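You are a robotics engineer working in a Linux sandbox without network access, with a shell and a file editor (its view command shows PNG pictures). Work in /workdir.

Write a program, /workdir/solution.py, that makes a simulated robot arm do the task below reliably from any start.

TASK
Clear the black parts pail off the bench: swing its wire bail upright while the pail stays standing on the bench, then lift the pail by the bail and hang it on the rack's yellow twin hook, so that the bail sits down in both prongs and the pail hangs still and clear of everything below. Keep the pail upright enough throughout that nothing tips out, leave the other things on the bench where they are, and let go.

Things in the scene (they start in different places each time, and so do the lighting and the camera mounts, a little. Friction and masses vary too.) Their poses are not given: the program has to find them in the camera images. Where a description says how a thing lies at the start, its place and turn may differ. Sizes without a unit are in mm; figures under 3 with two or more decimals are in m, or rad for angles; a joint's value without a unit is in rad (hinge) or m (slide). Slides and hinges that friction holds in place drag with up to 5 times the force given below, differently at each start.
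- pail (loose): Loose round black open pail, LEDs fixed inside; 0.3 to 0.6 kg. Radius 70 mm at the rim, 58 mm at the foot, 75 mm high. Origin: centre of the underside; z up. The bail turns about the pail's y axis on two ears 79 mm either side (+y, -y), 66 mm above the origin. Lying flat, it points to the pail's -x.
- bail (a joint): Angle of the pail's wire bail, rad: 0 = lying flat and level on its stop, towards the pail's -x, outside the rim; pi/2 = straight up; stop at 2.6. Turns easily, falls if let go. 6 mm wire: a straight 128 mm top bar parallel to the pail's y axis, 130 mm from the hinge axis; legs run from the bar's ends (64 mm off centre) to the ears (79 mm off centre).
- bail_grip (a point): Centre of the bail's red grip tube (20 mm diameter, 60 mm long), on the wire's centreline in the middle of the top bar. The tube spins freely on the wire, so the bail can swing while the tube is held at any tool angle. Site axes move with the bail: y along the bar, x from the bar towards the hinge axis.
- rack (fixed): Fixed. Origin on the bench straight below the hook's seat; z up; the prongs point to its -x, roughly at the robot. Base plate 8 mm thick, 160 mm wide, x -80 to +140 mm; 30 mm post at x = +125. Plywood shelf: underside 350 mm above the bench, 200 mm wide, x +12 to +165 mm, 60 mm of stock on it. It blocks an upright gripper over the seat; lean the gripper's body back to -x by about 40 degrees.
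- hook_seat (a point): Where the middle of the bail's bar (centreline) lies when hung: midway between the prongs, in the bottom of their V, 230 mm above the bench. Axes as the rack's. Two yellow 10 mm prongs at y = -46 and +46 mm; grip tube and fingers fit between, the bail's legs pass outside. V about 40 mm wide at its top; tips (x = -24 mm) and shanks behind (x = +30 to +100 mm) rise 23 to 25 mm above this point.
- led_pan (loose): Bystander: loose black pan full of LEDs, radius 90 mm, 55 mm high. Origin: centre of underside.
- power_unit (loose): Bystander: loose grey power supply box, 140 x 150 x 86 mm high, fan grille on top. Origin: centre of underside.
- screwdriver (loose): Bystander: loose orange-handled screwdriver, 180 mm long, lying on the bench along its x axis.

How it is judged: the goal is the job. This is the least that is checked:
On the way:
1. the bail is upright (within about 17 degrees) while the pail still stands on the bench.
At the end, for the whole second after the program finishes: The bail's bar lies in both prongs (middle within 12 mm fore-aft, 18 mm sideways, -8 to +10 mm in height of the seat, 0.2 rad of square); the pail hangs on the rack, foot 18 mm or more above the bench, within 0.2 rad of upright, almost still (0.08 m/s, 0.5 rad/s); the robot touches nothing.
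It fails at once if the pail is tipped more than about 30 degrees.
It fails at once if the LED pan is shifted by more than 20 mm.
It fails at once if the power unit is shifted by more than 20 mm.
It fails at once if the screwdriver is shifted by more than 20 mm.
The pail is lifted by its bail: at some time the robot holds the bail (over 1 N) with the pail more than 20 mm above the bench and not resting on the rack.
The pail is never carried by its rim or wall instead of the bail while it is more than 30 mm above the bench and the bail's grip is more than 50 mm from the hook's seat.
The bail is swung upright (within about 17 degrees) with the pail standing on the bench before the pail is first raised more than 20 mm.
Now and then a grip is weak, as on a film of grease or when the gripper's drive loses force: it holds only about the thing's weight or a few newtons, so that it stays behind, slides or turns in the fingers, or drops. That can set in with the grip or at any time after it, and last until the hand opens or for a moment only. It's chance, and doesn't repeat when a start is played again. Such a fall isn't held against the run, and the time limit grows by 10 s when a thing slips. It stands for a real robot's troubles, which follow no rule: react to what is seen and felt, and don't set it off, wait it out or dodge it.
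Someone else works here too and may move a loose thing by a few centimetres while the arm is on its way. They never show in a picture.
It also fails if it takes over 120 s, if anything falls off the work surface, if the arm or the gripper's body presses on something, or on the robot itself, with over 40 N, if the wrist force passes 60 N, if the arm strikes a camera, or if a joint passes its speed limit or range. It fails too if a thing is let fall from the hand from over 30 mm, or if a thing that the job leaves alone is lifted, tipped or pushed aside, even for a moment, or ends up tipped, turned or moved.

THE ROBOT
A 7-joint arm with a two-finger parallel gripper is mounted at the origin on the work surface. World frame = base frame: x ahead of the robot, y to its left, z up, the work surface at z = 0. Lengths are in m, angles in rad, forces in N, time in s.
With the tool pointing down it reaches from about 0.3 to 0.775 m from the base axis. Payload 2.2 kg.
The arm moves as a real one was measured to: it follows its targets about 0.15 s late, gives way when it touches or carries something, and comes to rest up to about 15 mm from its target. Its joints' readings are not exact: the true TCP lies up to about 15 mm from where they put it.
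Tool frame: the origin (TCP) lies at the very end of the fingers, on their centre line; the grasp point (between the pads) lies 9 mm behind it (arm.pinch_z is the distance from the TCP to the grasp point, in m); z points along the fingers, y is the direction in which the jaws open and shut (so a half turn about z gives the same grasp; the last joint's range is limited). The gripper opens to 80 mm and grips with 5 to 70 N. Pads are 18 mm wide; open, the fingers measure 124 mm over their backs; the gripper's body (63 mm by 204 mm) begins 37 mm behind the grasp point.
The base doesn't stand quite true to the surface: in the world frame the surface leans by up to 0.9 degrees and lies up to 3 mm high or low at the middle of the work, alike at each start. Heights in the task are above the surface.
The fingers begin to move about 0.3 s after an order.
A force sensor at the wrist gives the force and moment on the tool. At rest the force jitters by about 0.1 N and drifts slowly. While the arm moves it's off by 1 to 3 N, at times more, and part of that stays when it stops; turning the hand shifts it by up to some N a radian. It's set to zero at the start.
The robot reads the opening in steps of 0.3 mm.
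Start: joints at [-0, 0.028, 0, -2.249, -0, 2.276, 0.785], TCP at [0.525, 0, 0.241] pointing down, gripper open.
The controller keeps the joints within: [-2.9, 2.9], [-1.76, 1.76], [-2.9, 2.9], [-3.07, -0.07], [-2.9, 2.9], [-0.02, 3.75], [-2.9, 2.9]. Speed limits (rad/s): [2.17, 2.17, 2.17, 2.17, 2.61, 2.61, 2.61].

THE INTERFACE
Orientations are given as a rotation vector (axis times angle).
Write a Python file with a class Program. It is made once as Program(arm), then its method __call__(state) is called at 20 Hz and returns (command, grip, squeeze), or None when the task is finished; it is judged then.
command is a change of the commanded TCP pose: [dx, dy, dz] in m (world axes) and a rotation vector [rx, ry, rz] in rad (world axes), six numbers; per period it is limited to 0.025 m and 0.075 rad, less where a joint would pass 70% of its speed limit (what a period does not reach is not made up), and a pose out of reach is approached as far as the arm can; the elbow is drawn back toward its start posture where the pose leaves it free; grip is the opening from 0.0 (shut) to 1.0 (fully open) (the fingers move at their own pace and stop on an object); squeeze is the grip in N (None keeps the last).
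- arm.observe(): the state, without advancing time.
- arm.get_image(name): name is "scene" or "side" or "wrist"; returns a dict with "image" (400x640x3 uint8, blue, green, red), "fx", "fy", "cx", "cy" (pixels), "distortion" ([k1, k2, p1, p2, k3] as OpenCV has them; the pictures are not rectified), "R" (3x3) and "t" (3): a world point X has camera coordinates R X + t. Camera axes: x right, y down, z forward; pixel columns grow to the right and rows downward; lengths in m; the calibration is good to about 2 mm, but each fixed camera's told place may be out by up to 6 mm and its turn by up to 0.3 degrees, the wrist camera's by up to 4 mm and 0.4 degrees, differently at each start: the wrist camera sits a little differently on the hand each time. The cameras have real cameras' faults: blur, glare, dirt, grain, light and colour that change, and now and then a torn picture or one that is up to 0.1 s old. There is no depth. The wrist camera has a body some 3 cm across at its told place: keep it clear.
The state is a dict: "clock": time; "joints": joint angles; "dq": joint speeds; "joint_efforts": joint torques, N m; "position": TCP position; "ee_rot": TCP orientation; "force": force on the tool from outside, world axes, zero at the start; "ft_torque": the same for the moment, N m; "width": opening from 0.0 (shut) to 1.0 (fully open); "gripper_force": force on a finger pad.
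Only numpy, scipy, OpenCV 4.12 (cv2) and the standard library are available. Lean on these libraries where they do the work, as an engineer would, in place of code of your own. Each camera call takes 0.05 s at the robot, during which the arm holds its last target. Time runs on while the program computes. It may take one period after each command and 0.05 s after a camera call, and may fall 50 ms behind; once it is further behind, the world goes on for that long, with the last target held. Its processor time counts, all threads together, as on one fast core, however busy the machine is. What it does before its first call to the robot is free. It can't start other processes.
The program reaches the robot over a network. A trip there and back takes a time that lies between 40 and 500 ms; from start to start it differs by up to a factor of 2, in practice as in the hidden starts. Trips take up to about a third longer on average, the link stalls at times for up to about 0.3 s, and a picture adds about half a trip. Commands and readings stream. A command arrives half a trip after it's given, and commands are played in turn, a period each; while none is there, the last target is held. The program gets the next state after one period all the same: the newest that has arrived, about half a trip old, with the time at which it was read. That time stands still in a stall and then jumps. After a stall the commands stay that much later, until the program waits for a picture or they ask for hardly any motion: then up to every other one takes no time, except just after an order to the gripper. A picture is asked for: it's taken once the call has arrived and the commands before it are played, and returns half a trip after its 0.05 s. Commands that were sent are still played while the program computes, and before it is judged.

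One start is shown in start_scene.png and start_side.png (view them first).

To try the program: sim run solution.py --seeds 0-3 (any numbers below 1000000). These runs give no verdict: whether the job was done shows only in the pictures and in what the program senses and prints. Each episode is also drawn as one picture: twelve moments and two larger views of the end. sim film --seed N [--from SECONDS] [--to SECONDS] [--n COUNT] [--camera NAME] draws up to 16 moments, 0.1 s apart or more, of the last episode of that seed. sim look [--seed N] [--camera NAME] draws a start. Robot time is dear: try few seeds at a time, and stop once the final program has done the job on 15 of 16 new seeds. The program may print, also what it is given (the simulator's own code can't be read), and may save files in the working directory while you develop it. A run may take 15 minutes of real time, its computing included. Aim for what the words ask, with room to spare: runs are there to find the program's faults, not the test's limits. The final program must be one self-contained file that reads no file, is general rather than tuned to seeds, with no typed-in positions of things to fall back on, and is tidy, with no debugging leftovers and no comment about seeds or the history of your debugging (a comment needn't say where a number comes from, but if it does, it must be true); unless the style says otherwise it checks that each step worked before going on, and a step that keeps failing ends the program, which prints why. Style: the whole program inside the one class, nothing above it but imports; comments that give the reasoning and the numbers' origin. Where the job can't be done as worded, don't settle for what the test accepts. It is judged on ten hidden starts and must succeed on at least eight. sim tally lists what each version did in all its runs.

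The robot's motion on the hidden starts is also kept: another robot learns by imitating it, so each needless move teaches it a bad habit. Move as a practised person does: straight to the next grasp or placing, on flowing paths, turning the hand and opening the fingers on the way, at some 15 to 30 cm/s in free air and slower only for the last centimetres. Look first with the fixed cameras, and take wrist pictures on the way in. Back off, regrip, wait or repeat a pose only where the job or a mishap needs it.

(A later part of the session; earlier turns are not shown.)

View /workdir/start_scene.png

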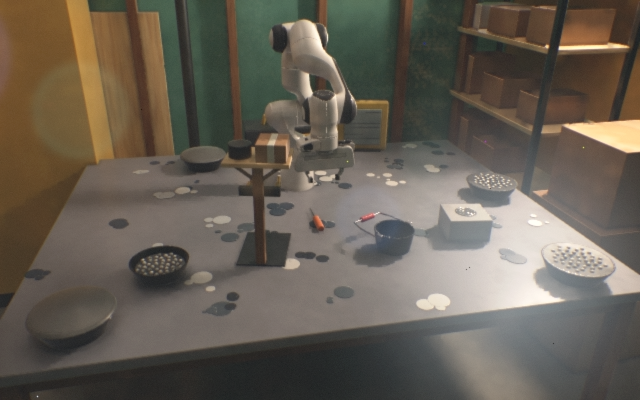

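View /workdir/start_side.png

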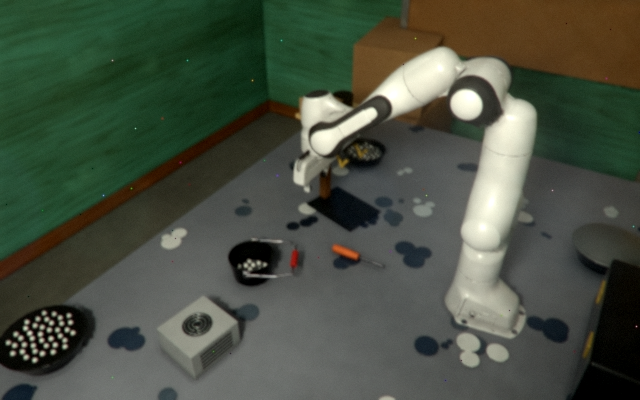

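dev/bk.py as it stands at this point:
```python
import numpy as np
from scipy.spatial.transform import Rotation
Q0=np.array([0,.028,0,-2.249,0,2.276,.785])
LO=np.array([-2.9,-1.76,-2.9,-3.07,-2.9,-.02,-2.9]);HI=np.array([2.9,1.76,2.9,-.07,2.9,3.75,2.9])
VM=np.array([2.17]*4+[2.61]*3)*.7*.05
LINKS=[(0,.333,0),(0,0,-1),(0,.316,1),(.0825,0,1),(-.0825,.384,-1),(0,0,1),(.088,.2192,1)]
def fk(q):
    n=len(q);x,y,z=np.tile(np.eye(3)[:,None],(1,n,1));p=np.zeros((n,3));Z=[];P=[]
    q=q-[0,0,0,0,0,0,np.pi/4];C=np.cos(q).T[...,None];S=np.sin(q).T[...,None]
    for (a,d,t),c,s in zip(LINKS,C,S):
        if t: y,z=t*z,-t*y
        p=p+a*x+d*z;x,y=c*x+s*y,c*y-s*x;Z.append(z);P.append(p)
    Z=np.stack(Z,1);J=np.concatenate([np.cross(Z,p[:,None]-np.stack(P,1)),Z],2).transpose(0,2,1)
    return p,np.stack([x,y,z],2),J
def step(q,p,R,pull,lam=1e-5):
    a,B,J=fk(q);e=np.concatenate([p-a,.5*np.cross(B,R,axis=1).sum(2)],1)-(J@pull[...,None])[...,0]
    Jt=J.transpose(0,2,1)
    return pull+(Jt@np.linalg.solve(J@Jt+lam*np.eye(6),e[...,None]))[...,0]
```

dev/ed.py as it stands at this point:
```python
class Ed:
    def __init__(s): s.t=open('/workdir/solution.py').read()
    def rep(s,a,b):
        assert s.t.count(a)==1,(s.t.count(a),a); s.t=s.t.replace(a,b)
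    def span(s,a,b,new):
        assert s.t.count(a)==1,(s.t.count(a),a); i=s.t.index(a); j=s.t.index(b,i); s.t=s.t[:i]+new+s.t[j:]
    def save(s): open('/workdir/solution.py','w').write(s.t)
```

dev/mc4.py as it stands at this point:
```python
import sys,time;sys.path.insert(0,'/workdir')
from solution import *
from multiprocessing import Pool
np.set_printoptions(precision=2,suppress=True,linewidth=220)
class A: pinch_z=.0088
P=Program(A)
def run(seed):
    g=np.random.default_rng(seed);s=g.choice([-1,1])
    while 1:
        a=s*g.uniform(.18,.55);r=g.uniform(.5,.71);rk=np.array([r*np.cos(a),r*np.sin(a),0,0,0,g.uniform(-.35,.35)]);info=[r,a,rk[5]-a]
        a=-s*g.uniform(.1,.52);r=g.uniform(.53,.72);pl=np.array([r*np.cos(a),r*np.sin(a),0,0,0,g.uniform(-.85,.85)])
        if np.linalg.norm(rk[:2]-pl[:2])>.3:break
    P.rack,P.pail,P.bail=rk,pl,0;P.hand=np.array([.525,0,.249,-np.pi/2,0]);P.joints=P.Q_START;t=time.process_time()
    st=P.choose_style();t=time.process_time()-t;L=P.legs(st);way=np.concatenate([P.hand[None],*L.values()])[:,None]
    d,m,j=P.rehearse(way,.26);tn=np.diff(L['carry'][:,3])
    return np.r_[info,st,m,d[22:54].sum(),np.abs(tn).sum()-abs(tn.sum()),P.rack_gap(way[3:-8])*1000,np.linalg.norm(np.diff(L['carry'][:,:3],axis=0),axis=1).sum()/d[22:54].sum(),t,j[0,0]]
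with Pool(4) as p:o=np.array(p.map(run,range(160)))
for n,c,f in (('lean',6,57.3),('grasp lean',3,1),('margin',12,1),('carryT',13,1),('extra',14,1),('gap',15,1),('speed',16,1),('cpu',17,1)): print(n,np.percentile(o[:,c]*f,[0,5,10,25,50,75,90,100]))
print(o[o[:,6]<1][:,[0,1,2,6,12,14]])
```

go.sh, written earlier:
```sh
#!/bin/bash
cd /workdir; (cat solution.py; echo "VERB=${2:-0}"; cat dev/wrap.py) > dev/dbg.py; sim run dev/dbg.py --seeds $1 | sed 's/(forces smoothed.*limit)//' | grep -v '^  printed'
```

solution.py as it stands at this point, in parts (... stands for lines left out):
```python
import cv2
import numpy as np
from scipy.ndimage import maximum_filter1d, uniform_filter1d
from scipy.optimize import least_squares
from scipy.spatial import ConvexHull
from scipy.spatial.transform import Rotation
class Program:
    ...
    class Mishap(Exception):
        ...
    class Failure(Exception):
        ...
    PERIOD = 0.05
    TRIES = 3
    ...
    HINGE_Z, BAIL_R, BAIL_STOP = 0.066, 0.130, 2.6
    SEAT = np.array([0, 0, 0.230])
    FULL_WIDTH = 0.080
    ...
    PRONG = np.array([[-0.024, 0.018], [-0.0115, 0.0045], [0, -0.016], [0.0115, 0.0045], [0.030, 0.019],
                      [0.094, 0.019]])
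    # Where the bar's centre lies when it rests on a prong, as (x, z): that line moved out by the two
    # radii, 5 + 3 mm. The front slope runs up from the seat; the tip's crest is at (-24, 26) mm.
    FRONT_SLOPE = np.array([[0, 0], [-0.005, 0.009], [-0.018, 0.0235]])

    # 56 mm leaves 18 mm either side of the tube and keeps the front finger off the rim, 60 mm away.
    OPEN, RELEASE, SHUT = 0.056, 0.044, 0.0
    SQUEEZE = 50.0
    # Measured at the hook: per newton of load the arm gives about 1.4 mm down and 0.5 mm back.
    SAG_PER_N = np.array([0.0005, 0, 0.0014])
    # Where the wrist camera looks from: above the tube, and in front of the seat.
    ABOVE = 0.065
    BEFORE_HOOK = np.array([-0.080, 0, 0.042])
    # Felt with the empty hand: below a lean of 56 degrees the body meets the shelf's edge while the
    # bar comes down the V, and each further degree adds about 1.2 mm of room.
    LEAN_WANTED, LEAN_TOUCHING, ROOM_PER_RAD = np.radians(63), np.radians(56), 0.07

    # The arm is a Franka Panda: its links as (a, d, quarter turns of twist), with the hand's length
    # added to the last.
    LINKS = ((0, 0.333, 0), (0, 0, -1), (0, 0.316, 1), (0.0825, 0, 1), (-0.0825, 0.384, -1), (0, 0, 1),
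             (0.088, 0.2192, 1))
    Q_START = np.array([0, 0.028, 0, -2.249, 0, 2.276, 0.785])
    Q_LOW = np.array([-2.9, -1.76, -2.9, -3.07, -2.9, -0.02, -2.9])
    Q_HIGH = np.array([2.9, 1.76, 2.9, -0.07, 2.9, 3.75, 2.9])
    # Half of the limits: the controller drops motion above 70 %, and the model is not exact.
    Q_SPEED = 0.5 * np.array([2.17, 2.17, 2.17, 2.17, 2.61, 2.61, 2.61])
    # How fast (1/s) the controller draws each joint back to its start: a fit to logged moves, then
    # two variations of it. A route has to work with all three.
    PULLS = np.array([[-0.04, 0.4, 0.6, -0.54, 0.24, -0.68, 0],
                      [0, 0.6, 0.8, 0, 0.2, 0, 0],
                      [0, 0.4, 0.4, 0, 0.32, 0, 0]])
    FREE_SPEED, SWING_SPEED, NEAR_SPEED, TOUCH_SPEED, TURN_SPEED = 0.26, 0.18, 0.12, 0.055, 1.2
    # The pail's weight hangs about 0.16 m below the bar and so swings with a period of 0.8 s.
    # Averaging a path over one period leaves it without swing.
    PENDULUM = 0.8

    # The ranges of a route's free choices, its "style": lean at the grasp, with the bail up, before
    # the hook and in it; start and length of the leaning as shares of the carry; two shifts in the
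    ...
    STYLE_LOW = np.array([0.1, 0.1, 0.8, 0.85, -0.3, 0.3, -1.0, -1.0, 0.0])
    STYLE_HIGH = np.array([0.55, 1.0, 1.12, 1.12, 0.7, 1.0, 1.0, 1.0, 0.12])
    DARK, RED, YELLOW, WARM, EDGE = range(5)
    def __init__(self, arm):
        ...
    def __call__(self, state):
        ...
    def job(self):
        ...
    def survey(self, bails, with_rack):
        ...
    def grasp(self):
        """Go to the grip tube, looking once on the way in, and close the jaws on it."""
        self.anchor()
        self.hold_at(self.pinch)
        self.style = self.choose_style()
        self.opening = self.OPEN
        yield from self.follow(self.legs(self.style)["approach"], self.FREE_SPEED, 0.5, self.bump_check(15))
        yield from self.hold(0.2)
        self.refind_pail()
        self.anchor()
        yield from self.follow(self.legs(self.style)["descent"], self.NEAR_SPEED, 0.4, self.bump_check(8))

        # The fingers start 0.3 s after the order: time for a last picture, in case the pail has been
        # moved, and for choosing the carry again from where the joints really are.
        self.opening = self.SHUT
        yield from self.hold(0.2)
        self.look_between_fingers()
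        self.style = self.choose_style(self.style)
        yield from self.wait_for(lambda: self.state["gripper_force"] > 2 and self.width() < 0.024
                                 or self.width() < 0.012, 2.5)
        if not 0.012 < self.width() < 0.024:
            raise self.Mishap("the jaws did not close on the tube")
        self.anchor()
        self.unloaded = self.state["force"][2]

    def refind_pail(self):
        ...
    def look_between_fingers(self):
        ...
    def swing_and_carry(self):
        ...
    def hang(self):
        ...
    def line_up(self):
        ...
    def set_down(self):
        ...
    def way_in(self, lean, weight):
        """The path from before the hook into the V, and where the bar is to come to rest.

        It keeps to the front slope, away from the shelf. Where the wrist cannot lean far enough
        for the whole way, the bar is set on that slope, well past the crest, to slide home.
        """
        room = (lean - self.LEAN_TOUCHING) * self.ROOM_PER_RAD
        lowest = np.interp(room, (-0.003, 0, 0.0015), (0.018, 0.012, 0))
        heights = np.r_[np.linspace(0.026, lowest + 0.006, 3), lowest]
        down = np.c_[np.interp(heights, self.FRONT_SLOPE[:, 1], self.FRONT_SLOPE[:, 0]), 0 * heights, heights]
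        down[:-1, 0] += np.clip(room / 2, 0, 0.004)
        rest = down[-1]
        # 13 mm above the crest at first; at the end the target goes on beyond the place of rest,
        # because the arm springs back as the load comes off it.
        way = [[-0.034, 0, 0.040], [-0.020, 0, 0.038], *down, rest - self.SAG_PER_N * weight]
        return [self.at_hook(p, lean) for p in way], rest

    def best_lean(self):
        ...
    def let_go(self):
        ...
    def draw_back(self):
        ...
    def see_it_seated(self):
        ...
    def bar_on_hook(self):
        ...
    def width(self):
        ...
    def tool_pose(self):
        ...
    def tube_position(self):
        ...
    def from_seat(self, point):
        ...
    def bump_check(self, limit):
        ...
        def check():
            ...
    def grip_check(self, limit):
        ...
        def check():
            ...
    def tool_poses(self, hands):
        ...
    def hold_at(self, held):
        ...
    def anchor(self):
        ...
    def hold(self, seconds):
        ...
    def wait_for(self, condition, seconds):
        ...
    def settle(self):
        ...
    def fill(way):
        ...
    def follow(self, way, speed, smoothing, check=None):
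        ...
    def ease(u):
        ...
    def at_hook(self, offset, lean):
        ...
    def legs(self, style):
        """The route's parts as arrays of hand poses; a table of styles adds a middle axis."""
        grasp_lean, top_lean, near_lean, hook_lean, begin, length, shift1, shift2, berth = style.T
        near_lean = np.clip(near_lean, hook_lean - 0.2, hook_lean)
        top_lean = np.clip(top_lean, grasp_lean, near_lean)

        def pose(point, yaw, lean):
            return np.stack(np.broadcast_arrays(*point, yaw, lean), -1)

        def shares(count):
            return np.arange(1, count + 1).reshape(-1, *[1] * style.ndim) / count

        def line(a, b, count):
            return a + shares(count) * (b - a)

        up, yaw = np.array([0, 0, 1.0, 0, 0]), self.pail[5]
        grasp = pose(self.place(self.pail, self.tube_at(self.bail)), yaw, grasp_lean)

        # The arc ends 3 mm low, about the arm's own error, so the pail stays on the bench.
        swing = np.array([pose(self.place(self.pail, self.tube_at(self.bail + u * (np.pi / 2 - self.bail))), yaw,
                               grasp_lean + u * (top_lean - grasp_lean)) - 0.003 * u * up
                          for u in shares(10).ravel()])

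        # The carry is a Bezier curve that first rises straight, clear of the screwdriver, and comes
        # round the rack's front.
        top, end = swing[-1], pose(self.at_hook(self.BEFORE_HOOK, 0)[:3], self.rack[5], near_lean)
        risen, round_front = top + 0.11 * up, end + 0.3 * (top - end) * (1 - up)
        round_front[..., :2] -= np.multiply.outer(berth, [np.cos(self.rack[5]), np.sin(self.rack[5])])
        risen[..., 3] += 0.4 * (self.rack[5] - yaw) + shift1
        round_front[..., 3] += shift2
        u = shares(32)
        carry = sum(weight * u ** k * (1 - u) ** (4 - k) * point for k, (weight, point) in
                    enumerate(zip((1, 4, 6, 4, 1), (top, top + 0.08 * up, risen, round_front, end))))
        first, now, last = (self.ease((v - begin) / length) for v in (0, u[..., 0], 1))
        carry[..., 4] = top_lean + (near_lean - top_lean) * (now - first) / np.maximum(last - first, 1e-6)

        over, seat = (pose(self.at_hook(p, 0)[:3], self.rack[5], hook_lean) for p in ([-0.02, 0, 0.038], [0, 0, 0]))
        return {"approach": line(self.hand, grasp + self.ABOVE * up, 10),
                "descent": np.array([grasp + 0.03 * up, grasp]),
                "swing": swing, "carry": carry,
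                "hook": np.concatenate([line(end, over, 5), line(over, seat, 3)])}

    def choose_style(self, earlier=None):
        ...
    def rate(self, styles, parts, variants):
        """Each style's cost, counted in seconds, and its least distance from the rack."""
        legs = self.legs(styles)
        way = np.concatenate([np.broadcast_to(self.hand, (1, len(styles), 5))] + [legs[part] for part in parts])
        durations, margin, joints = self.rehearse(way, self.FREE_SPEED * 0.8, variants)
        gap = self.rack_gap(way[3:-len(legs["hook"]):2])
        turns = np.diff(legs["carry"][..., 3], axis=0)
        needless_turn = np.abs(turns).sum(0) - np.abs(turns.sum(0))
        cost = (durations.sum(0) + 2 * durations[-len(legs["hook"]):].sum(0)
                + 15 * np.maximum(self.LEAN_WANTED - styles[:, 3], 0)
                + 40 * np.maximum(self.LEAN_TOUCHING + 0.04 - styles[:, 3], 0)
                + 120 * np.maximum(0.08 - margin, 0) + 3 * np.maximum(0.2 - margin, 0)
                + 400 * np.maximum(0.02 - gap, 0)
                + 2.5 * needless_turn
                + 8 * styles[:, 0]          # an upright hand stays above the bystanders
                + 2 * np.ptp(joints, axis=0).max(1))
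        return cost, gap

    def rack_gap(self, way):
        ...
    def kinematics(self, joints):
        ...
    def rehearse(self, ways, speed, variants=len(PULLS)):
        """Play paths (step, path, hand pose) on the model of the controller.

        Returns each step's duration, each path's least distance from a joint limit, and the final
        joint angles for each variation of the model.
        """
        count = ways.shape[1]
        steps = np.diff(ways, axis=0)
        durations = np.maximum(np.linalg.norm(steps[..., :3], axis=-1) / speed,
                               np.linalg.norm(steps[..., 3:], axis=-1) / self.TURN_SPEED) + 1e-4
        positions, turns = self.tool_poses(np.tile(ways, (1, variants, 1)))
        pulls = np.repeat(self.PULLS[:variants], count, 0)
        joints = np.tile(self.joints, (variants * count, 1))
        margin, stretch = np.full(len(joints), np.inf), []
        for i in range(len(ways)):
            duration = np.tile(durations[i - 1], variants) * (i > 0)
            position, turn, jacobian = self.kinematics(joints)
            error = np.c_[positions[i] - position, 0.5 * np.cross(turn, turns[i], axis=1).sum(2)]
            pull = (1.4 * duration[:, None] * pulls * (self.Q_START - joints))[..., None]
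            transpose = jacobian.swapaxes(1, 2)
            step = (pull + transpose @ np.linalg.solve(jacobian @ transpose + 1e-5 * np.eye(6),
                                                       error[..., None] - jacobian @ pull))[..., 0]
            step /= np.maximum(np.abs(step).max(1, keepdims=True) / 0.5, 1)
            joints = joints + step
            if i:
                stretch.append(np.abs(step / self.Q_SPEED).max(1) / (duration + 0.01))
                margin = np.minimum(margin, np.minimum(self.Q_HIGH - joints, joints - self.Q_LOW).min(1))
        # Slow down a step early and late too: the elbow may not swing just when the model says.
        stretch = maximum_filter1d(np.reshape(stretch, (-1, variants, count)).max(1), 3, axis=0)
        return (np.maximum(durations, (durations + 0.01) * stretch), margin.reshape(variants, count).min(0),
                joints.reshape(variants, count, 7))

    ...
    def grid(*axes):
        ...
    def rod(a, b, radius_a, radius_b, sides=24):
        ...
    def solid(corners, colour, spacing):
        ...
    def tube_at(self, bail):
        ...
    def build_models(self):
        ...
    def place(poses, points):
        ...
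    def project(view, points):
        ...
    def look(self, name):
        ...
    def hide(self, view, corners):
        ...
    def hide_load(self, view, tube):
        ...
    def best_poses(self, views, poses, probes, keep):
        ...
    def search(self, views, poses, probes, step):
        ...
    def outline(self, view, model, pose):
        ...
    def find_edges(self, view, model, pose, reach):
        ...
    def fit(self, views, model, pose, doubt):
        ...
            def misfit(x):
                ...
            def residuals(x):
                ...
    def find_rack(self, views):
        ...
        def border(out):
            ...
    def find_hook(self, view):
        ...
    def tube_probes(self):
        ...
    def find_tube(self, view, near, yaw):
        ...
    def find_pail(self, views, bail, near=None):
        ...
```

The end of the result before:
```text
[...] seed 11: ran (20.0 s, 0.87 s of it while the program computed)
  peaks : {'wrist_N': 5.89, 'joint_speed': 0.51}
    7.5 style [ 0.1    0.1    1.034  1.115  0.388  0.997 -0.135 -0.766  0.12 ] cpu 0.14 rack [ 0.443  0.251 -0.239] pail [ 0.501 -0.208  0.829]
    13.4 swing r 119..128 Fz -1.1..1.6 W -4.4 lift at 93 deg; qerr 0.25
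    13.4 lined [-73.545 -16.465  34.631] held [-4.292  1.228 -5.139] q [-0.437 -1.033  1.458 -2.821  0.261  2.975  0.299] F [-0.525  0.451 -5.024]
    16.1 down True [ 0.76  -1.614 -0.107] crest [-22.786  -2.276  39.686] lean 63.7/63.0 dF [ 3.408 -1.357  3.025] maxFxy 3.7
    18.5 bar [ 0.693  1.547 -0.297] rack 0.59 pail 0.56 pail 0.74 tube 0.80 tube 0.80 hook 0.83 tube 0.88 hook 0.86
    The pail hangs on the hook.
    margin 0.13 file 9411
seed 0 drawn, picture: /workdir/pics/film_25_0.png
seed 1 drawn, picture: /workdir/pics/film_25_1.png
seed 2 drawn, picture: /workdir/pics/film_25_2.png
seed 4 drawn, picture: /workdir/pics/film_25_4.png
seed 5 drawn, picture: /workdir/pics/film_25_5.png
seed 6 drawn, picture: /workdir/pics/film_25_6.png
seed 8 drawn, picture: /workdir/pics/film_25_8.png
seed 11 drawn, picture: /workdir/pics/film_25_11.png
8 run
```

```bash
cd /workdir; cat > dev/id5.py <<'E'
import pickle,numpy as np,glob
from bk import *
np.set_printoptions(precision=3,suppress=True,linewidth=220)
rows=[]
for f in glob.glob('data/run_*.pkl')+glob.glob('data/exp_*.pkl'):
    log=pickle.load(open(f,'rb'))[0];t=np.array([l[0]['clock'] for l in log]);q=np.array([l[0]['joints'] for l in log]);t,i=np.unique(t,return_index=True);q=q[i]
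    T=np.arange(2,t[-1],.05);Q=np.stack([np.interp(T,t,c) for c in q.T],1);gap=np.interp(T,t[1:],np.diff(t))
    dq=np.diff(Q,axis=0)/.05;Qm=(Q[1:]+Q[:-1])/2;n=np.linalg.svd(fk(Qm)[2])[2][:,6]
    for k in range(1,len(n)):
        if n[k]@n[k-1]<0:n[k]*=-1
    for k in range(0,len(n)-8,4):
        s=slice(k,k+8);sg=np.sign(n[k,2]);rows.append(np.r_[(n[s]*dq[s]).sum(1).mean()*sg,sg*(n[s]*(Q0-Qm[s])).mean(0),sg*(n[s]*dq[s]).mean(0),gap[s].max(),np.abs(dq[s]).max(),Qm[k+4],sg*n[k+4]])
D=np.array(rows);np.save('data/null.npy',D);print(len(D))
for name,m in (('moving',(D[:,15]<.3)&(D[:,16]>.25)),('rest',(D[:,15]<.3)&(D[:,16]<.25)),('pic',D[:,15]>.4)):
    y=D[m,0];print(name,m.sum(),y.std())
    for cols in ([3],[3,5],[2,3,5],[1,3,5],[3,5,6],[2,3,4,5,6],range(1,8),list(range(1,8))+list(range(9,15))):
        cols=list(cols);w=np.linalg.lstsq(D[m][:,cols],y,rcond=None)[0];print('  ',cols,w,'%.4f'%(y-D[m][:,cols]@w).std())
E
python3 dev/id5.py; cat > dev/sw.py <<'E'
import pickle,numpy as np,sys
sys.path.insert(0,'/workdir')
from solution import *
np.set_printoptions(precision=1,suppress=True,linewidth=220,floatmode='fixed')
for f in sys.argv[1:]:
    log,pics=pickle.load(open(f'data/run_{f}.pkl','rb'));pail=pics[4][3]['pail'];Ri=Rotation.from_rotvec(pail[3:]).inv();t0=pics[4][2]['clock']
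    def pol(p): v=Ri.apply(p-pail[:3]);return np.array([np.degrees(np.arctan2(v[2]-.066,-v[0])),np.hypot(v[0],v[2]-.066)*1e3,v[1]*1e3])
    for st,p,R,g,tag,h in [l for l in log if t0+.5<l[0]['clock']<t0+3.8][::3]:
        print('%.2f'%st['clock'],'plan',pol(h[:3]),'cmd',pol(p-.0088*R[:,2]),'is',pol(st['position']+Rotation.from_rotvec(st['ee_rot']).apply([0,0,-.0088])),Ri.apply(st['force']))
E
python3 dev/sw.py 9356 9359
```

```text
1235
moving 522 0.1668044997805255
   [3] [0.317] 0.1388
   [3, 5] [0.347 0.406] 0.0935
   [2, 3, 5] [0.221 0.348 0.433] 0.0916
   [1, 3, 5] [0.008 0.341 0.408] 0.0934
   [3, 5, 6] [0.352 0.401 0.127] 0.0932
   [2, 3, 4, 5, 6] [0.443 0.378 1.314 0.505 0.557] 0.0888
   [1, 2, 3, 4, 5, 6, 7] [ 0.001  0.445  0.376  1.326  0.506  0.557 -0.003] 0.0888
   [1, 2, 3, 4, 5, 6, 7, 9, 10, 11, 12, 13, 14] [-0.018  0.269  0.309  0.454  0.327  0.199  0.003  0.081  0.557 -1.176  0.421  1.069  0.282] 0.0707
rest 500 0.057559729346348634
   [3] [0.081] 0.0517
   [3, 5] [0.108 0.082] 0.0505
   [2, 3, 5] [0.244 0.193 0.215] 0.0458
   [1, 3, 5] [-0.05   0.142  0.04 ] 0.0507
   [3, 5, 6] [ 0.114  0.075 -0.104] 0.0509
   [2, 3, 4, 5, 6] [0.466 0.237 1.191 0.392 0.746] 0.0401
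   [1, 2, 3, 4, 5, 6, 7] [0.032 0.446 0.273 1.742 0.409 0.565 0.037] 0.0373
   [1, 2, 3, 4, 5, 6, 7, 9, 10, 11, 12, 13, 14] [ 0.008  0.094  0.048  0.399  0.09   0.164  0.006  1.096  1.501  3.483  0.776 -0.669  1.008] 0.0163
pic 174 0.08201274734243814
   [3] [0.186] 0.0668
   [3, 5] [0.198 0.239] 0.0421
   [2, 3, 5] [-0.082  0.204  0.23 ] 0.0419
   [1, 3, 5] [0.004 0.196 0.241] 0.0421
   [3, 5, 6] [0.201 0.226 0.161] 0.0408
   [2, 3, 4, 5, 6] [0.35  0.195 1.178 0.287 0.471] 0.0397
   [1, 2, 3, 4, 5, 6, 7] [-0.021  0.35   0.206  0.932  0.265  0.498  0.001] 0.0395
   [1, 2, 3, 4, 5, 6, 7, 9, 10, 11, 12, 13, 14] [-0.021  0.046  0.017 -0.216 -0.008  0.047 -0.001  1.716  1.993 -3.125  0.813 -0.222  1.113] 0.0060
6.93 plan [  3.1 129.4  -0.0] cmd [  3.0 128.0   0.4] is [ -0.1 132.4  -0.4] [ 0.2 -0.2 -0.1]
7.04 plan [ 10.6 128.2  -0.0] cmd [ 10.6 126.0   0.5] is [ -0.1 132.4  -0.4] [ 0.1 -0.2 -0.1]
7.27 plan [ 21.8 127.6  -0.0] cmd [ 22.2 124.8   0.6] is [ -0.1 132.4  -0.4] [ 0.3 -0.3  0.1]
7.38 plan [ 33.7 127.2  -0.0] cmd [ 34.5 124.5   0.7] is [ -0.1 132.4  -0.4] [-0.6 -0.3  0.2]
7.58 plan [ 45.7 126.8  -0.0] cmd [ 46.7 124.5   0.6] is [  1.6 128.4   0.4] [-1.4 -0.8 -1.9]
7.69 plan [ 57.7 126.2  -0.0] cmd [ 58.9 124.4   0.6] is [  7.0 121.3   0.8] [-1.4 -0.4 -1.7]
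7.87 plan [ 69.8 125.7  -0.0] cmd [ 71.1 124.5   0.6] is [ 23.0 114.6  -0.9] [-0.4 -0.9 -0.7]
8.02 plan [ 80.7 125.8  -0.0] cmd [ 82.1 125.2   0.6] is [ 37.7 117.4  -0.7] [ 0.9  1.2 -1.2]
8.10 plan [ 87.6 126.7  -0.0] cmd [ 89.0 126.4   0.6] is [ 44.3 120.3  -0.8] [ 0.3 -0.1 -1.1]
8.31 plan [ 89.9 127.0  -0.0] cmd [ 91.3 126.8   0.6] is [ 59.2 125.6  -1.5] [ 0.1  0.6 -2.0]
8.47 plan [ 90.0 127.3  -0.0] cmd [ 91.4 127.5   0.6] is [ 70.3 129.2  -2.4] [0.5 0.5 0.2]
8.62 plan [ 89.8 132.0   0.4] cmd [ 91.2 133.7   1.0] is [ 78.2 129.8  -1.8] [-0.9  0.6  0.8]
8.74 plan [ 88.9 142.4   2.8] cmd [ 90.2 146.0   3.5] is [ 84.1 130.1  -1.4] [0.5 0.4 2.5]
8.93 plan [ 86.8 155.7   8.9] cmd [ 88.1 160.9   9.5] is [ 89.6 130.4  -0.9] [ 0.1 -0.1  4.3]
9.07 plan [ 83.6 171.2  19.8] cmd [ 84.8 177.0  20.5] is [ 90.4 130.6  -0.8] [-0.4 -0.9  2.1]
9.23 plan [ 79.5 188.9  36.1] cmd [ 80.8 194.4  36.7] is [ 90.5 131.1  -0.1] [-0.3 -0.3 -4.7]
9.28 plan [ 74.7 206.4  57.6] cmd [ 76.0 211.5  58.3] is [ 90.5 131.6   0.6] [-0.2 -0.4 -4.9]
9.53 plan [ 69.4 220.7  83.3] cmd [ 70.7 225.4  84.0] is [ 91.2 149.8   8.2] [ 0.3 -0.8 -5.8]
9.68 plan [ 64.0 234.3 111.4] cmd [ 65.3 238.5 112.1] is [ 89.0 169.0  20.1] [ 1.0 -0.3 -3.5]
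9.82 plan [ 58.9 248.2 140.7] cmd [ 60.2 251.8 141.4] is [ 85.0 184.2  36.3] [ 0.0 -0.7 -3.9]
9.97 plan [ 54.3 262.6 170.5] cmd [ 55.6 265.7 171.2] is [ 80.4 193.2  52.5] [ 0.6 -0.9 -3.1]
10.12 plan [ 50.2 277.5 200.8] cmd [ 51.5 280.2 201.5] is [ 73.8 197.9  74.7] [ 0.4 -0.7 -4.2]
6.79 plan [  1.6 129.7  -0.0] cmd [  1.8 129.1   0.9] is [  0.0 131.8  -2.0] [ 0.1 -0.1 -0.1]
6.95 plan [  7.6 128.6  -0.0] cmd [  7.9 127.4   1.4] is [  0.0 131.7  -1.9] [-0.9 -0.1 -0.6]
7.11 plan [ 17.8 127.7  -0.0] cmd [ 18.3 126.0   2.0] is [  0.2 131.5  -1.0] [-1.1  0.1 -0.5]
7.19 plan [ 29.8 127.4  -0.0] cmd [ 30.5 125.7   2.3] is [  0.3 131.2  -0.5] [-0.8  0.1 -0.7]
7.41 plan [ 41.7 126.9  -0.0] cmd [ 42.6 125.6   2.3] is [  2.8 126.5  -0.3] [-1.4  0.1 -0.9]
7.54 plan [ 53.7 126.4  -0.0] cmd [ 54.7 125.5   2.3] is [ 10.2 119.6  -0.0] [-0.6 -0.5 -2.2]
7.67 plan [ 65.7 125.9  -0.0] cmd [ 66.7 125.4   2.3] is [ 22.4 117.8   1.9] [ 0.7 -0.0 -1.2]
7.85 plan [ 76.9 125.8  -0.0] cmd [ 78.0 125.8   2.4] is [ 36.0 122.8   2.3] [-0.7  0.1 -0.5]
8.00 plan [ 85.2 126.4  -0.0] cmd [ 86.3 126.8   2.4] is [ 46.6 124.5   0.7] [-0.4  0.3 -1.6]
8.16 plan [ 89.2 126.9  -0.0] cmd [ 90.3 127.4   2.4] is [ 59.3 128.3  -1.2] [-0.1  0.1 -1.0]
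8.26 plan [ 90.0 127.0  -0.0] cmd [ 91.0 127.5   2.4] is [ 66.6 130.6  -3.0] [ 0.4  0.3 -2.5]
8.45 plan [ 90.0 127.4  -0.0] cmd [ 91.0 128.6   2.4] is [ 78.2 130.2  -4.2] [-0.8  0.4 -0.3]
8.53 plan [ 90.0 130.3  -0.0] cmd [ 91.0 133.3   2.3] is [ 82.6 129.4  -3.4] [-0.8 -0.9  1.8]
8.72 plan [ 89.8 137.5  -0.6] cmd [ 90.8 142.5   1.8] is [ 89.4 128.5  -1.1] [ 0.1 -1.5  4.1]
8.86 plan [ 89.0 149.4  -3.7] cmd [ 89.9 155.9  -1.3] is [ 91.0 128.5   0.1] [-0.5 -1.2  1.2]
9.04 plan [ 87.1 164.4 -12.2] cmd [ 88.0 171.1  -9.8] is [ 91.6 128.6   1.0] [-0.3 -0.2 -2.6]
9.20 plan [ 84.5 180.7 -26.8] cmd [ 85.4 187.2 -24.4] is [ 92.0 130.0   1.8] [-0.5 -0.4 -4.5]
9.33 plan [ 81.4 196.1 -46.4] cmd [ 82.4 202.5 -44.0] is [ 92.9 137.0   3.2] [ 0.5  0.3 -5.4]
9.47 plan [ 78.2 208.6 -69.2] cmd [ 79.2 214.8 -66.8] is [ 93.0 152.5  -0.1] [-0.1  1.2 -4.7]
9.65 plan [ 75.0 217.0 -93.0] cmd [ 76.1 223.0 -90.6] is [ 91.1 175.6 -14.8] [ 0.7  0.8 -4.7]
9.81 plan [  72.3  221.8 -114.8] cmd [  73.4  227.6 -112.4] is [ 87.8 196.3 -33.6] [ 0.5 -0.5 -2.9]
9.93 plan [  70.2  224.7 -133.8] cmd [  71.3  230.3 -131.3] is [ 85.0 206.1 -46.3] [-1.3  0.1 -2.9]
```

```bash
cd /workdir; cat > dev/sw2.py <<'E'
import pickle,numpy as np,sys,glob
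sys.path.insert(0,'/workdir')
from solution import *
np.set_printoptions(precision=0,suppress=True,linewidth=220,floatmode='fixed')
for f in sys.argv[1:]:
    log,pics=pickle.load(open(f,'rb'));pail=pics[4][3]['pail'];Ri=Rotation.from_rotvec(pail[3:]).inv();t0=pics[4][2]['clock']
    def pol(p): v=Ri.apply(p-pail[:3]);return np.array([np.degrees(np.arctan2(v[2]-.066,-v[0])),np.hypot(v[0],v[2]-.066)*1e3,v[1]*1e3])
    P=np.array([pol(l[0]['position']+Rotation.from_rotvec(l[0]['ee_rot']).apply([0,0,-.0088])) for l in log if t0+.3<l[0]['clock']<t0+4]);P=P[:np.argmax(P[:,0]>86)+1]
    print(f[9:],np.interp([0,5,10,20,30,40,50,60,70,80,86],P[:,0],P[:,1])-130,'y',P[:,2].min().round(),P[:,2].max().round())
E
python3 dev/sw2.py data/run_*.pkl
cat > dev/id6.py <<'E'
import pickle,numpy as np,glob
from bk import *
from scipy.optimize import least_squares
np.set_printoptions(precision=3,suppress=True,linewidth=220)
S=[]
for f in sorted(glob.glob('data/run_*.pkl')):
    log,pics=pickle.load(open(f,'rb'));t0=pics[4][2]['clock'];k=[i for i,p in enumerate(pics) if any(x[0]=='hook' for x in p[3]['fits'])][0];t1=pics[k][2]['clock']
    L=[l for l in log if t0+.2<l[0]['clock']<t1-.05];pm=np.array([l[0]['position'] for l in L]);pc=np.array([l[1] for l in L])
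    d=min(range(3,20),key=lambda d:np.abs(pm[d:d+55]-pc[:55]).mean());S.append((L,d,pics[k][2]['joints'],f))
def sim(L,W):
    q=np.tile(L[0][0]['joints'],(len(W),1));pp,RR=L[0][1:3];Q=[]
    for l in L+[L[-1]]*6:
        p,R=l[1:3];a,B,J=fk(q);tp=a+p-pp;tR=R@RR.T@B;pp,RR=p,R
        lam=(W[:,7]**2+1e-7)[:,None,None];d=step(q,tp,tR,W[:,:7]*.05*(Q0-q),lam)
        for _ in range(3): d=d+step(q+d,tp,tR,0*q,lam)
        q=np.clip(q+d/np.maximum(1,np.abs(d/VM).max(1))[:,None],LO,HI);Q.append(q)
    return np.array(Q)
def res(W,v=0):
    o=[]
    for L,d,qe,f in S:
        Q=sim(L,W);m=np.array([l[0]['joints'] for l in L]);e=np.concatenate([Q[:len(m)-d]-m[d:,None],3*(Q[-1:]-qe)])
        o.append(e.transpose(1,0,2).reshape(len(W),-1))
        if v: print(f,d,np.abs(e[:-1]).max((0,2)),np.abs(e[-1]/3).max(1))
    return np.concatenate(o,1)
res(np.array([[-.04,.4,.6,-.54,.24,-.68,0,0]]+[[0,k,k,k,k,k,0,0] for k in (.3,.4,.5,.6)]),1)
def jac(w): r=res(w+np.vstack([np.zeros(8),1e-4*np.eye(8)]));return ((r[1:]-r[0])/1e-4).T
r=least_squares(lambda w:res(w[None])[0],np.array([0,.4,.4,.4,.4,.4,0,.02]),jac,loss='soft_l1',f_scale=.05,max_nfev=12);print(r.x,np.sqrt((r.fun**2).mean()));res(r.x[None],1)
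E
OMP_NUM_THREADS=1 python3 dev/id6.py
```

```text
6702.pkl [  1.  -6. -10. -14. -14. -12.  -9.  -7.  -3.  -1.   0.] y -3.0 1.0
6703.pkl [ 0. -4. -7. -9. -9. -8. -8. -8. -6. -2. -0.] y -9.0 2.0
8555.pkl [ -0.  -5.  -8. -10. -10.  -9.  -7.  -6.  -4.  -2.  -1.] y -4.0 11.0
8557.pkl [  0.  -4.  -7. -10. -10.  -9.  -8.  -8.  -6.  -3.  -3.] y -12.0 1.0
8561.pkl [ 0. -3. -4. -5. -5. -5. -5. -7. -8. -6. -4.] y 1.0 10.0
8564.pkl [-1. -3. -5. -6. -6. -6. -6. -6. -6. -4. -3.] y -2.0 13.0
9356.pkl [  2.  -6. -11. -15. -15. -12.  -8.  -4.  -1.  -0.   0.] y -2.0 1.0
9359.pkl [  2.  -6. -10. -12. -10.  -6.  -5.  -1.   1.  -0.  -1.] y -5.0 3.0
9408.pkl [  1.  -6. -10. -13. -13. -10.  -6.  -3.  -0.   0.   1.] y -3.0 1.0
9411.pkl [-0. -3. -5. -6. -7. -7. -7. -8. -8. -7. -5.] y -12.0 1.0
data/run_6702.pkl 13 [0.108 0.103 0.103 0.107 0.114] [0.088 0.019 0.035 0.068 0.096]
data/run_6703.pkl 11 [0.168 0.231 0.191 0.159 0.144] [0.114 0.146 0.113 0.079 0.047]
data/run_8555.pkl 13 [0.112 0.166 0.144 0.125 0.105] [0.046 0.119 0.069 0.046 0.046]
data/run_8557.pkl 12 [0.071 0.217 0.123 0.068 0.079] [0.026 0.201 0.083 0.021 0.103]
data/run_8561.pkl 12 [0.279 0.106 0.106 0.106 0.106] [0.358 0.039 0.019 0.04  0.069]
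data/run_8564.pkl 11 [0.381 0.133 0.101 0.075 0.075] [0.422 0.103 0.038 0.067 0.1  ]
data/run_9356.pkl 13 [0.379 0.311 0.31  0.309 0.315] [0.119 0.089 0.09  0.091 0.091]
data/run_9359.pkl 11 [1.557 1.513 1.522 1.514 1.478] [1.494 1.317 1.275 1.249 1.232]
data/run_9408.pkl 11 [0.174 0.218 0.192 0.17  0.155] [0.176 0.151 0.135 0.124 0.118]
data/run_9411.pkl 11 [0.199 0.092 0.126 0.183 0.236] [0.294 0.108 0.194 0.271 0.339]
[ 0.012  0.44   0.396 -1.056  0.528 -0.002 -0.052  0.008] 0.043171300693656794
data/run_6702.pkl 13 [0.1] [0.022]
data/run_6703.pkl 11 [0.141] [0.069]
data/run_8555.pkl 13 [0.158] [0.046]
data/run_8557.pkl 12 [0.067] [0.014]
data/run_8561.pkl 12 [0.105] [0.049]
data/run_8564.pkl 11 [0.075] [0.065]
data/run_9356.pkl 13 [0.143] [0.068]
data/run_9359.pkl 11 [0.133] [0.303]
data/run_9408.pkl 11 [0.155] [0.144]
data/run_9411.pkl 11 [0.191] [0.257]
```

```bash
cd /workdir; cat > dev/id7.py <<'E'
import pickle,numpy as np,glob
from bk import *
np.set_printoptions(precision=3,suppress=True,linewidth=220)
A=[];Y=[];SW=[];Wt=np.array([1,1,1,.15,.15,.15])
for f in sorted(glob.glob('data/run_*.pkl')):
    log,pics=pickle.load(open(f,'rb'));k=[i for i,p in enumerate(pics) if any(x[0]=='hook' for x in p[3]['fits'])][0];t1=pics[k][2]['clock']
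    q=np.array([l[0]['joints'] for l in log]);J=fk(q)[2];print(f,'min manip %.3f'%np.sqrt(np.linalg.det(J@J.transpose(0,2,1))).min())
    if f[-8:-4] in('9356','9359','6703'): t1=pics[4][2]['clock']+2.5
    pc=np.array([l[1] for l in log]);Rc=Rotation.from_matrix([l[2] for l in log])
    for i,l in enumerate(log):
        st=l[0]
        if i<25 or st['clock']>t1 or np.abs(st['dq']).max()<.08: continue
        E=np.c_[pc[i-25:i]-st['position'],(Rc[i-25:i]*Rotation.from_rotvec(st['ee_rot']).inv()).as_rotvec()]*Wt
        j=np.clip(np.linalg.norm(E,axis=1).argmin(),1,23);t=E[j+1]-E[j-1]
        if np.linalg.norm(t)<.003: continue
        t/=np.linalg.norm(t);P=np.eye(6)-np.outer(t,t);Jw=P@(J[i]*Wt[:,None]);dq=st['dq']
        A.append(np.c_[Jw*dq,Jw*np.tanh(dq/.02),Jw*(-J[i,:3].T@st['force'])]);Y.append(P@E[j]);SW.append(0<st['clock']-pics[4][2]['clock']<2.6)
A=np.array(A);Y=np.array(Y);SW=np.array(SW);print(A.shape,Y[:,:3].std()*1e3,Y[SW,:3].std()*1e3)
for cols in (np.r_[0:7,14:21],np.r_[7:21],np.r_[0:21]):
    a=A[...,cols].reshape(-1,len(cols));w=np.linalg.solve(a.T@a+1e-4*np.eye(len(cols)),a.T@Y.ravel());r=Y-A[...,cols]@w
    print(w.reshape(-1,7),r[:,:3].std()*1e3,r[SW,:3].std()*1e3)
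E
OMP_NUM_THREADS=1 python3 dev/id7.py
```

```text
data/run_6702.pkl min manip 0.010
data/run_6703.pkl min manip 0.007
data/run_8555.pkl min manip 0.009
data/run_8557.pkl min manip 0.009
data/run_8561.pkl min manip 0.009
data/run_8564.pkl min manip 0.008
data/run_9356.pkl min manip 0.008
data/run_9359.pkl min manip 0.005
data/run_9408.pkl min manip 0.007
data/run_9411.pkl min manip 0.024
(1043, 6, 21) 4.896024285847177 3.022385119776543
[[-0.054 -0.008 -0.057  0.002 -0.018  0.046 -0.003]
 [-0.005  0.007  0.008 -0.002  0.019 -0.001  0.   ]] 2.956342838689802 2.9420898252250267
[[-0.005  0.005 -0.005  0.006  0.011  0.022  0.021]
 [-0.012  0.008  0.014 -0.004 -0.002  0.006  0.   ]] 3.07965255540487 3.0126067657519435
[[-0.031  0.006 -0.041  0.005 -0.027  0.02  -0.005]
 [-0.003  0.002  0.001  0.004  0.016  0.015  0.016]
 [-0.005  0.007  0.009 -0.003  0.01  -0.002  0.   ]] 2.778799215862015 2.829705268452616
```

```bash
cd /workdir/dev; python3 - <<'E'
from ed import Ed
e=Ed()
e.span("    # How fast (1/s) the controller","    FREE_SPEED,",'''    # How fast (1/s) the controller draws each joint back to its start: logged moves fit 0.45 on all
    # but the first and last joint. Two variations follow, and a route has to work with all three.
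    PULLS = np.array([[0, 0.45, 0.45, 0.45, 0.45, 0.45, 0],
                      [0, 0.60, 0.60, 0.45, 0.40, 0.40, 0],
                      [0, 0.30, 0.30, 0.45, 0.45, 0.45, 0]])
''')
e.rep("= 0.26, 0.18, 0.12","= 0.26, 0.17, 0.12")
e.rep("about 1.4 mm down and 0.5 mm back.\n    SAG_PER_N = np.array([0.0005, 0, 0.0014])","about 1.4 mm down and 0.3 mm back.\n    SAG_PER_N = np.array([0.0003, 0, 0.0014])")
e.rep("[-0.080, 0, 0.042]","[-0.085, 0, 0.042]")
e.rep("        # 13 mm above the crest at first","        # 15 mm above the crest at first")
e.rep("[[-0.034, 0, 0.040], [-0.020, 0, 0.038], *down,","[[-0.036, 0, 0.042], [-0.020 + np.clip(room, -0.004, 0.003), 0, 0.041], *down,\n              ")
e.span("        # The arc ends 3 mm low","        # The carry is a Bezier",'''        # The arc ends 3 mm low, about the arm's own error, so the pail stays on the bench. A rising
        # hand was measured to stray 11 mm away from the base, most of all a quarter of the way up;
        # aiming that much inwards keeps it from shoving the pail along.
        inwards = -np.r_[self.pail[:2], 0, 0, 0] / np.linalg.norm(self.pail[:2])
        swing = np.array([pose(self.place(self.pail, self.tube_at(self.bail + u * (np.pi / 2 - self.bail))), yaw,
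                               grasp_lean + u * (top_lean - grasp_lean))
                          - 0.003 * u * up + 0.011 * np.sin(np.pi * u ** 0.5) * inwards
                          for u in shares(10).ravel()])

''')
e.rep("        margin, stretch = np.full(len(joints), np.inf), []","        margin, stretch = np.full(len(joints), np.inf), [np.ones(len(joints))]")
e.rep("            pull = (1.4 * duration[:, None] * pulls * (self.Q_START - joints))[..., None]","            pull = ((duration * np.clip(stretch[-1], 1, 3))[:, None] * pulls * (self.Q_START - joints))[..., None]")
e.rep("np.reshape(stretch, (-1","np.reshape(stretch[1:], (-1")
e.rep("+ 2 * np.ptp(joints, axis=0).max(1))","+ 3 * np.ptp(joints, axis=0).max(1))      # shun routes that hinge on the model's details")
e.save()
E
cat >> wrap.py <<'E'
    def tool_poses(s,h):
        return super().tool_poses(h)
if DROP:
    Mid=Program
    class Program(Mid):
        t=None
        def __call__(s,st):
            r=super().__call__(st)
            if r is None: return r
            if s.t is None and hasattr(s,'unloaded') and s.hand[2]>.2 and np.linalg.norm(s.hand[:2]-s.pail[:2])>DROP and s.hand[2]>.24: s.t=st['clock']; print('drop ordered',s.t)
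            if s.t is not None and st['clock']<s.t+.35: return r[0],.5,r[2]
            return r
E
sed -i 's/echo "VERB=${2:-0}"/echo "VERB=${2:-0}; DROP=${3:-0}"/' go.sh
echo "print(o[o[:,15]<8][:,:17])" >> mc4.py; OMP_NUM_THREADS=1 python3 mc4.py; rm ../data/run_67*; ./go.sh 6,7,10,12; ./go.sh 1,13 0 0.05
```

```text
lean [53.66 59.38 60.66 62.42 63.35 63.84 64.18 64.18]
grasp lean [0.1  0.1  0.1  0.1  0.1  0.1  0.12 0.55]
margin [0.05 0.08 0.09 0.12 0.19 0.25 0.44 0.66]
carryT [1.66 1.95 2.07 2.25 2.47 2.8  3.42 4.88]
extra [0.   0.   0.   0.   0.01 0.09 0.34 1.02]
gap [-3.13  6.32 14.29 20.29 32.01 45.49 45.5  45.5 ]
speed [0.09 0.12 0.13 0.18 0.21 0.23 0.24 0.26]
cpu [0.39 0.4  0.41 0.41 0.42 0.43 0.44 0.47]
[[0.56 0.26 0.03 0.94 0.08 0.69]]
[[ 0.51  0.28 -0.62  0.12  0.27  1.12  1.06  0.37  0.43 -0.84 -0.09  0.11  0.26  4.43  0.16  6.13  0.13]
 [ 0.53 -0.53  0.85  0.1   0.7   0.99  1.12 -0.13  0.59 -0.15  0.24  0.12  0.12  2.54  0.    4.8   0.21]
 [ 0.56  0.52 -0.83  0.19  0.35  1.11  1.11  0.28  0.54 -0.36 -0.26  0.11  0.19  3.99  0.    6.33  0.14]
 [ 0.51 -0.42  0.57  0.11  0.16  1.    1.11  0.22  0.96  0.18 -0.38  0.12  0.14  2.21  0.05  5.42  0.22]
 [ 0.52 -0.37  0.43  0.11  0.68  0.8   1.   -0.05  0.81  0.3   0.19  0.12  0.09  2.77  0.14  4.01  0.15]
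 [ 0.51 -0.19  0.53  0.55  0.56  1.07  1.1   0.1   0.89  0.13  0.38  0.05  0.09  2.3   0.   -3.13  0.21]
 [ 0.61 -0.34  0.67  0.1   0.51  1.06  1.05  0.31  0.64  0.15  0.58  0.12  0.24  4.44  0.08 -1.35  0.1 ]
 [ 0.55  0.44 -0.7   0.12  0.15  1.12  1.12  0.14  0.83 -0.54  0.11  0.11  0.14  3.25  0.    4.08  0.17]
 [ 0.51 -0.53  0.86  0.17  0.13  1.12  1.09  0.16  0.58 -0.68  0.17  0.09  0.09  3.36  0.26  1.36  0.14]]
seed 6: ran (19.25 s, 0.93 s of it while the program computed)
  peaks : {'wrist_N': 5.3, 'joint_speed': 0.49}
    6.4 style [ 0.17   0.684  0.823  1.099  0.25   0.865 -0.108 -0.079  0.12 ] cpu 0.14 rack [ 0.552 -0.221 -0.135] pail [ 0.604  0.093 -0.159]
    12.2 swing r 119..130 Fz -4.0..0.0 W -5.1 lift at 94 deg; qerr 0.46
    12.2 lined [-80.416  -3.726  48.894] held [ 0.29   3.44  -5.502] q [ 0.893 -0.65  -1.537 -2.461 -2.197  3.029  0.626] F [-0.176 -0.062 -4.191]
    15.3 down True [ 1.771  1.562 -2.359] crest [-22.645   2.234  35.731] lean 63.6/63.0 dF [ 4.363 -0.94   4.323] maxFxy 5.2
    17.7 bar [-0.32   1.757 -0.638] rack 0.50 pail 0.82 pail 0.88 tube 0.93 tube 0.80 hook 0.89 tube 0.97 hook 0.89
    The pail hangs on the hook.
    margin 0.3 file 15604
seed 7: ran (18.72 s, 0.92 s of it while the program computed)
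  peaks : {'wrist_N': 5.32, 'joint_speed': 0.52}
    6.2 style [ 0.1    0.548  0.924  1.109  0.176  0.887 -0.194 -0.214  0.034] cpu 0.14 rack [0.602 0.262 0.218] pail [ 0.561 -0.061 -0.191]
    12.1 swing r 123..131 Fz -3.0..2.0 W -4.7 lift at 92 deg; qerr 0.17
    12.1 lined [-85.707  12.803  33.273] held [ 0.887  0.915 -5.789] q [ 0.177  0.028  0.171 -2.283 -2.221  3.023  1.504] F [-0.507  0.113 -4.265]
    14.9 down True [ 2.98  -0.141 -0.177] crest [-23.862  -1.334  40.5  ] lean 63.6/63.0 dF [ 1.031 -0.777  3.793] maxFxy 3.3
    17.2 bar [-0.177  0.246 -0.224] rack 0.62 pail 0.67 pail 0.88 tube 0.95 tube 0.78 hook 0.87 tube 0.97 hook 0.83
    The pail hangs on the hook.
    margin 0.28 file 15606
seed 10: ran (18.52 s, 0.92 s of it while the program computed)
  peaks : {'wrist_N': 7.44, 'joint_speed': 0.57}
    5.8 style [ 0.1    0.618  0.935  1.12   0.557  0.3   -0.107  0.354  0.12 ] cpu 0.14 rack [ 0.552 -0.211  0.28 ] pail [ 0.594  0.116 -0.574]
    11.9 swing r 124..130 Fz -3.7..2.1 W -7.8 lift at 92 deg; qerr 0.22
    11.9 lined [-79.269   4.014  41.574] held [ 1.008 -0.76  -6.753] q [ 0.897 -0.852 -1.609 -2.629 -0.511  3.122 -1.47 ] F [ 0.501 -0.12  -6.07 ]
    14.7 down True [ 2.815  3.221 -0.317] crest [-23.122   4.177  40.56 ] lean 63.1/63.0 dF [-1.422  2.882  8.529] maxFxy 4.3
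    17.0 bar [-0.337  3.435 -0.893] rack 0.45 pail 0.72 pail 0.89 tube 0.93 tube 0.80 hook 0.86 tube 1.00 hook 0.82
    The pail hangs on the hook.
    margin 0.31 file 15608
seed 12: ran (18.12 s, 0.92 s of it while the program computed)
  peaks : {'wrist_N': 7.5, 'joint_speed': 0.59}
    5.6 style [ 0.1    0.608  1.001  1.12   0.409  0.692 -0.244  0.261  0.12 ] cpu 0.14 rack [ 0.498  0.332 -0.273] pail [ 0.609 -0.155 -0.418]
    11.7 swing r 125..133 Fz -2.3..2.0 W -6.4 lift at 90 deg; qerr 0.15
    11.7 lined [-82.888   2.121  22.429] held [  1.273   0.98  -10.266] q [ 0.668  0.014  0.224 -2.379 -1.425  2.277  1.413] F [ 0.07   0.255 -6.028]
    14.4 down True [-1.539 -4.12   0.691] crest [-22.22   -4.238  39.946] lean 63.6/63.0 dF [-0.346 -1.744  5.295] maxFxy 3.3
    16.6 bar [-0.206 -4.523  0.142] rack 0.68 pail 0.42 pail 0.82 tube 0.93 tube 0.57 hook 0.87 tube 0.95 hook 0.82
    The pail hangs on the hook.
    margin 0.43 file 15610
seed 6 drawn, picture: /workdir/pics/film_29_6.png
seed 7 drawn, picture: /workdir/pics/film_29_7.png
seed 10 drawn, picture: /workdir/pics/film_29_10.png
seed 12 drawn, picture: /workdir/pics/film_29_12.png
4 run
seed 1: ran (35.64 s, 2.38 s of it while the program computed)
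  peaks : {'wrist_N': 5.58, 'joint_speed': 0.52}
    7.2 style [ 0.1    0.623  1.094  1.11   0.671  0.834 -0.46  -0.088  0.115] cpu 0.14 rack [ 0.619  0.33  -0.069] pail [ 0.58  -0.294  0.439]
    drop ordered 10.1667
    Mishap: the tube slipped out of the fingers
    14.2 bar None rack 0.64 pail 0.52 pail 0.73 tube 0.80
    Mishap: the wrist camera does not show the pail where it was
    20.5 bar None pail 0.35 pail 0.50 pail 0.20 pail 0.35 pail 0.16
    Mishap: the wrist camera does not show the pail where it was
    26.8 bar None pail 0.27 pail 0.39 pail 0.25 pail 0.17 pail 0.20
    Mishap: the wrist camera does not show the pail where it was
    32.5 bar None pail 0.24 pail 0.42 pail 0.25 pail 0.29 pail 0.27
    Stopped: the pail could not be hung in 4 tries
    margin 0.31 file 19200
seed 13: ran (31.17 s, 2.02 s of it while the program computed)
  peaks : {'wrist_N': 7.01, 'joint_speed': 0.51}; upsets: ['pail was moved 32 mm at 2.6 s']
    5.8 style [ 0.128  0.546  0.881  1.108  0.355  0.623 -0.408  0.531  0.12 ] cpu 0.14 rack [ 0.523  0.306 -0.357] pail [ 0.579 -0.174 -0.322]
    drop ordered 8.9
    Mishap: the tube slipped out of the fingers
    12.3 bar None rack 0.58 pail 0.53 pail 0.87 tube 0.90
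    Mishap: the wrist camera does not show the pail where it was
    18.4 bar None pail 0.35 pail 0.55 pail 0.14 pail 0.15 pail 0.30
    24.3 style [0.1   0.249 0.957 1.116 0.202 0.862 0.184 0.027 0.112] cpu 0.14 rack [ 0.523  0.306 -0.357] pail [ 0.53  -0.069 -0.209]
    Traceback (most recent call last):
      File "/workdir/dev/dbg.py", line 861, in __call__
        try: r=super().__call__(st)
               ~~~~~~~~~~~~~~~~^^^^
      File "/workdir/dev/dbg.py", line 105, in __call__
        position, turn = next(self.steps)
                         ~~~~^^^^^^^^^^^^
      File "/workdir/dev/dbg.py", line 124, in job
        yield from self.hang()
      File "/workdir/dev/dbg.py", line 202, in hang
        yield from self.line_up()
      File "/workdir/dev/dbg.py", line 903, in line_up
        s.say('swing r %.0f..%.0f Fz %.1f..%.1f W %.1f lift at %.0f deg; qerr %.2f'%(r[:i].min(),r[:i].max(),F[:i].min(),F[:i].max(),W,a[j],np.abs(s.qpred-s.joints).max()))
                                                                                     ~~~~~~~~~^^
    ValueError: zero-size array to reduction operation minimum which has no identity
    
    margin 0.23 file 19201
seed 1 drawn, picture: /workdir/pics/film_31_1.png
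seed 13 drawn, picture: /workdir/pics/film_31_13.png
2 run
```

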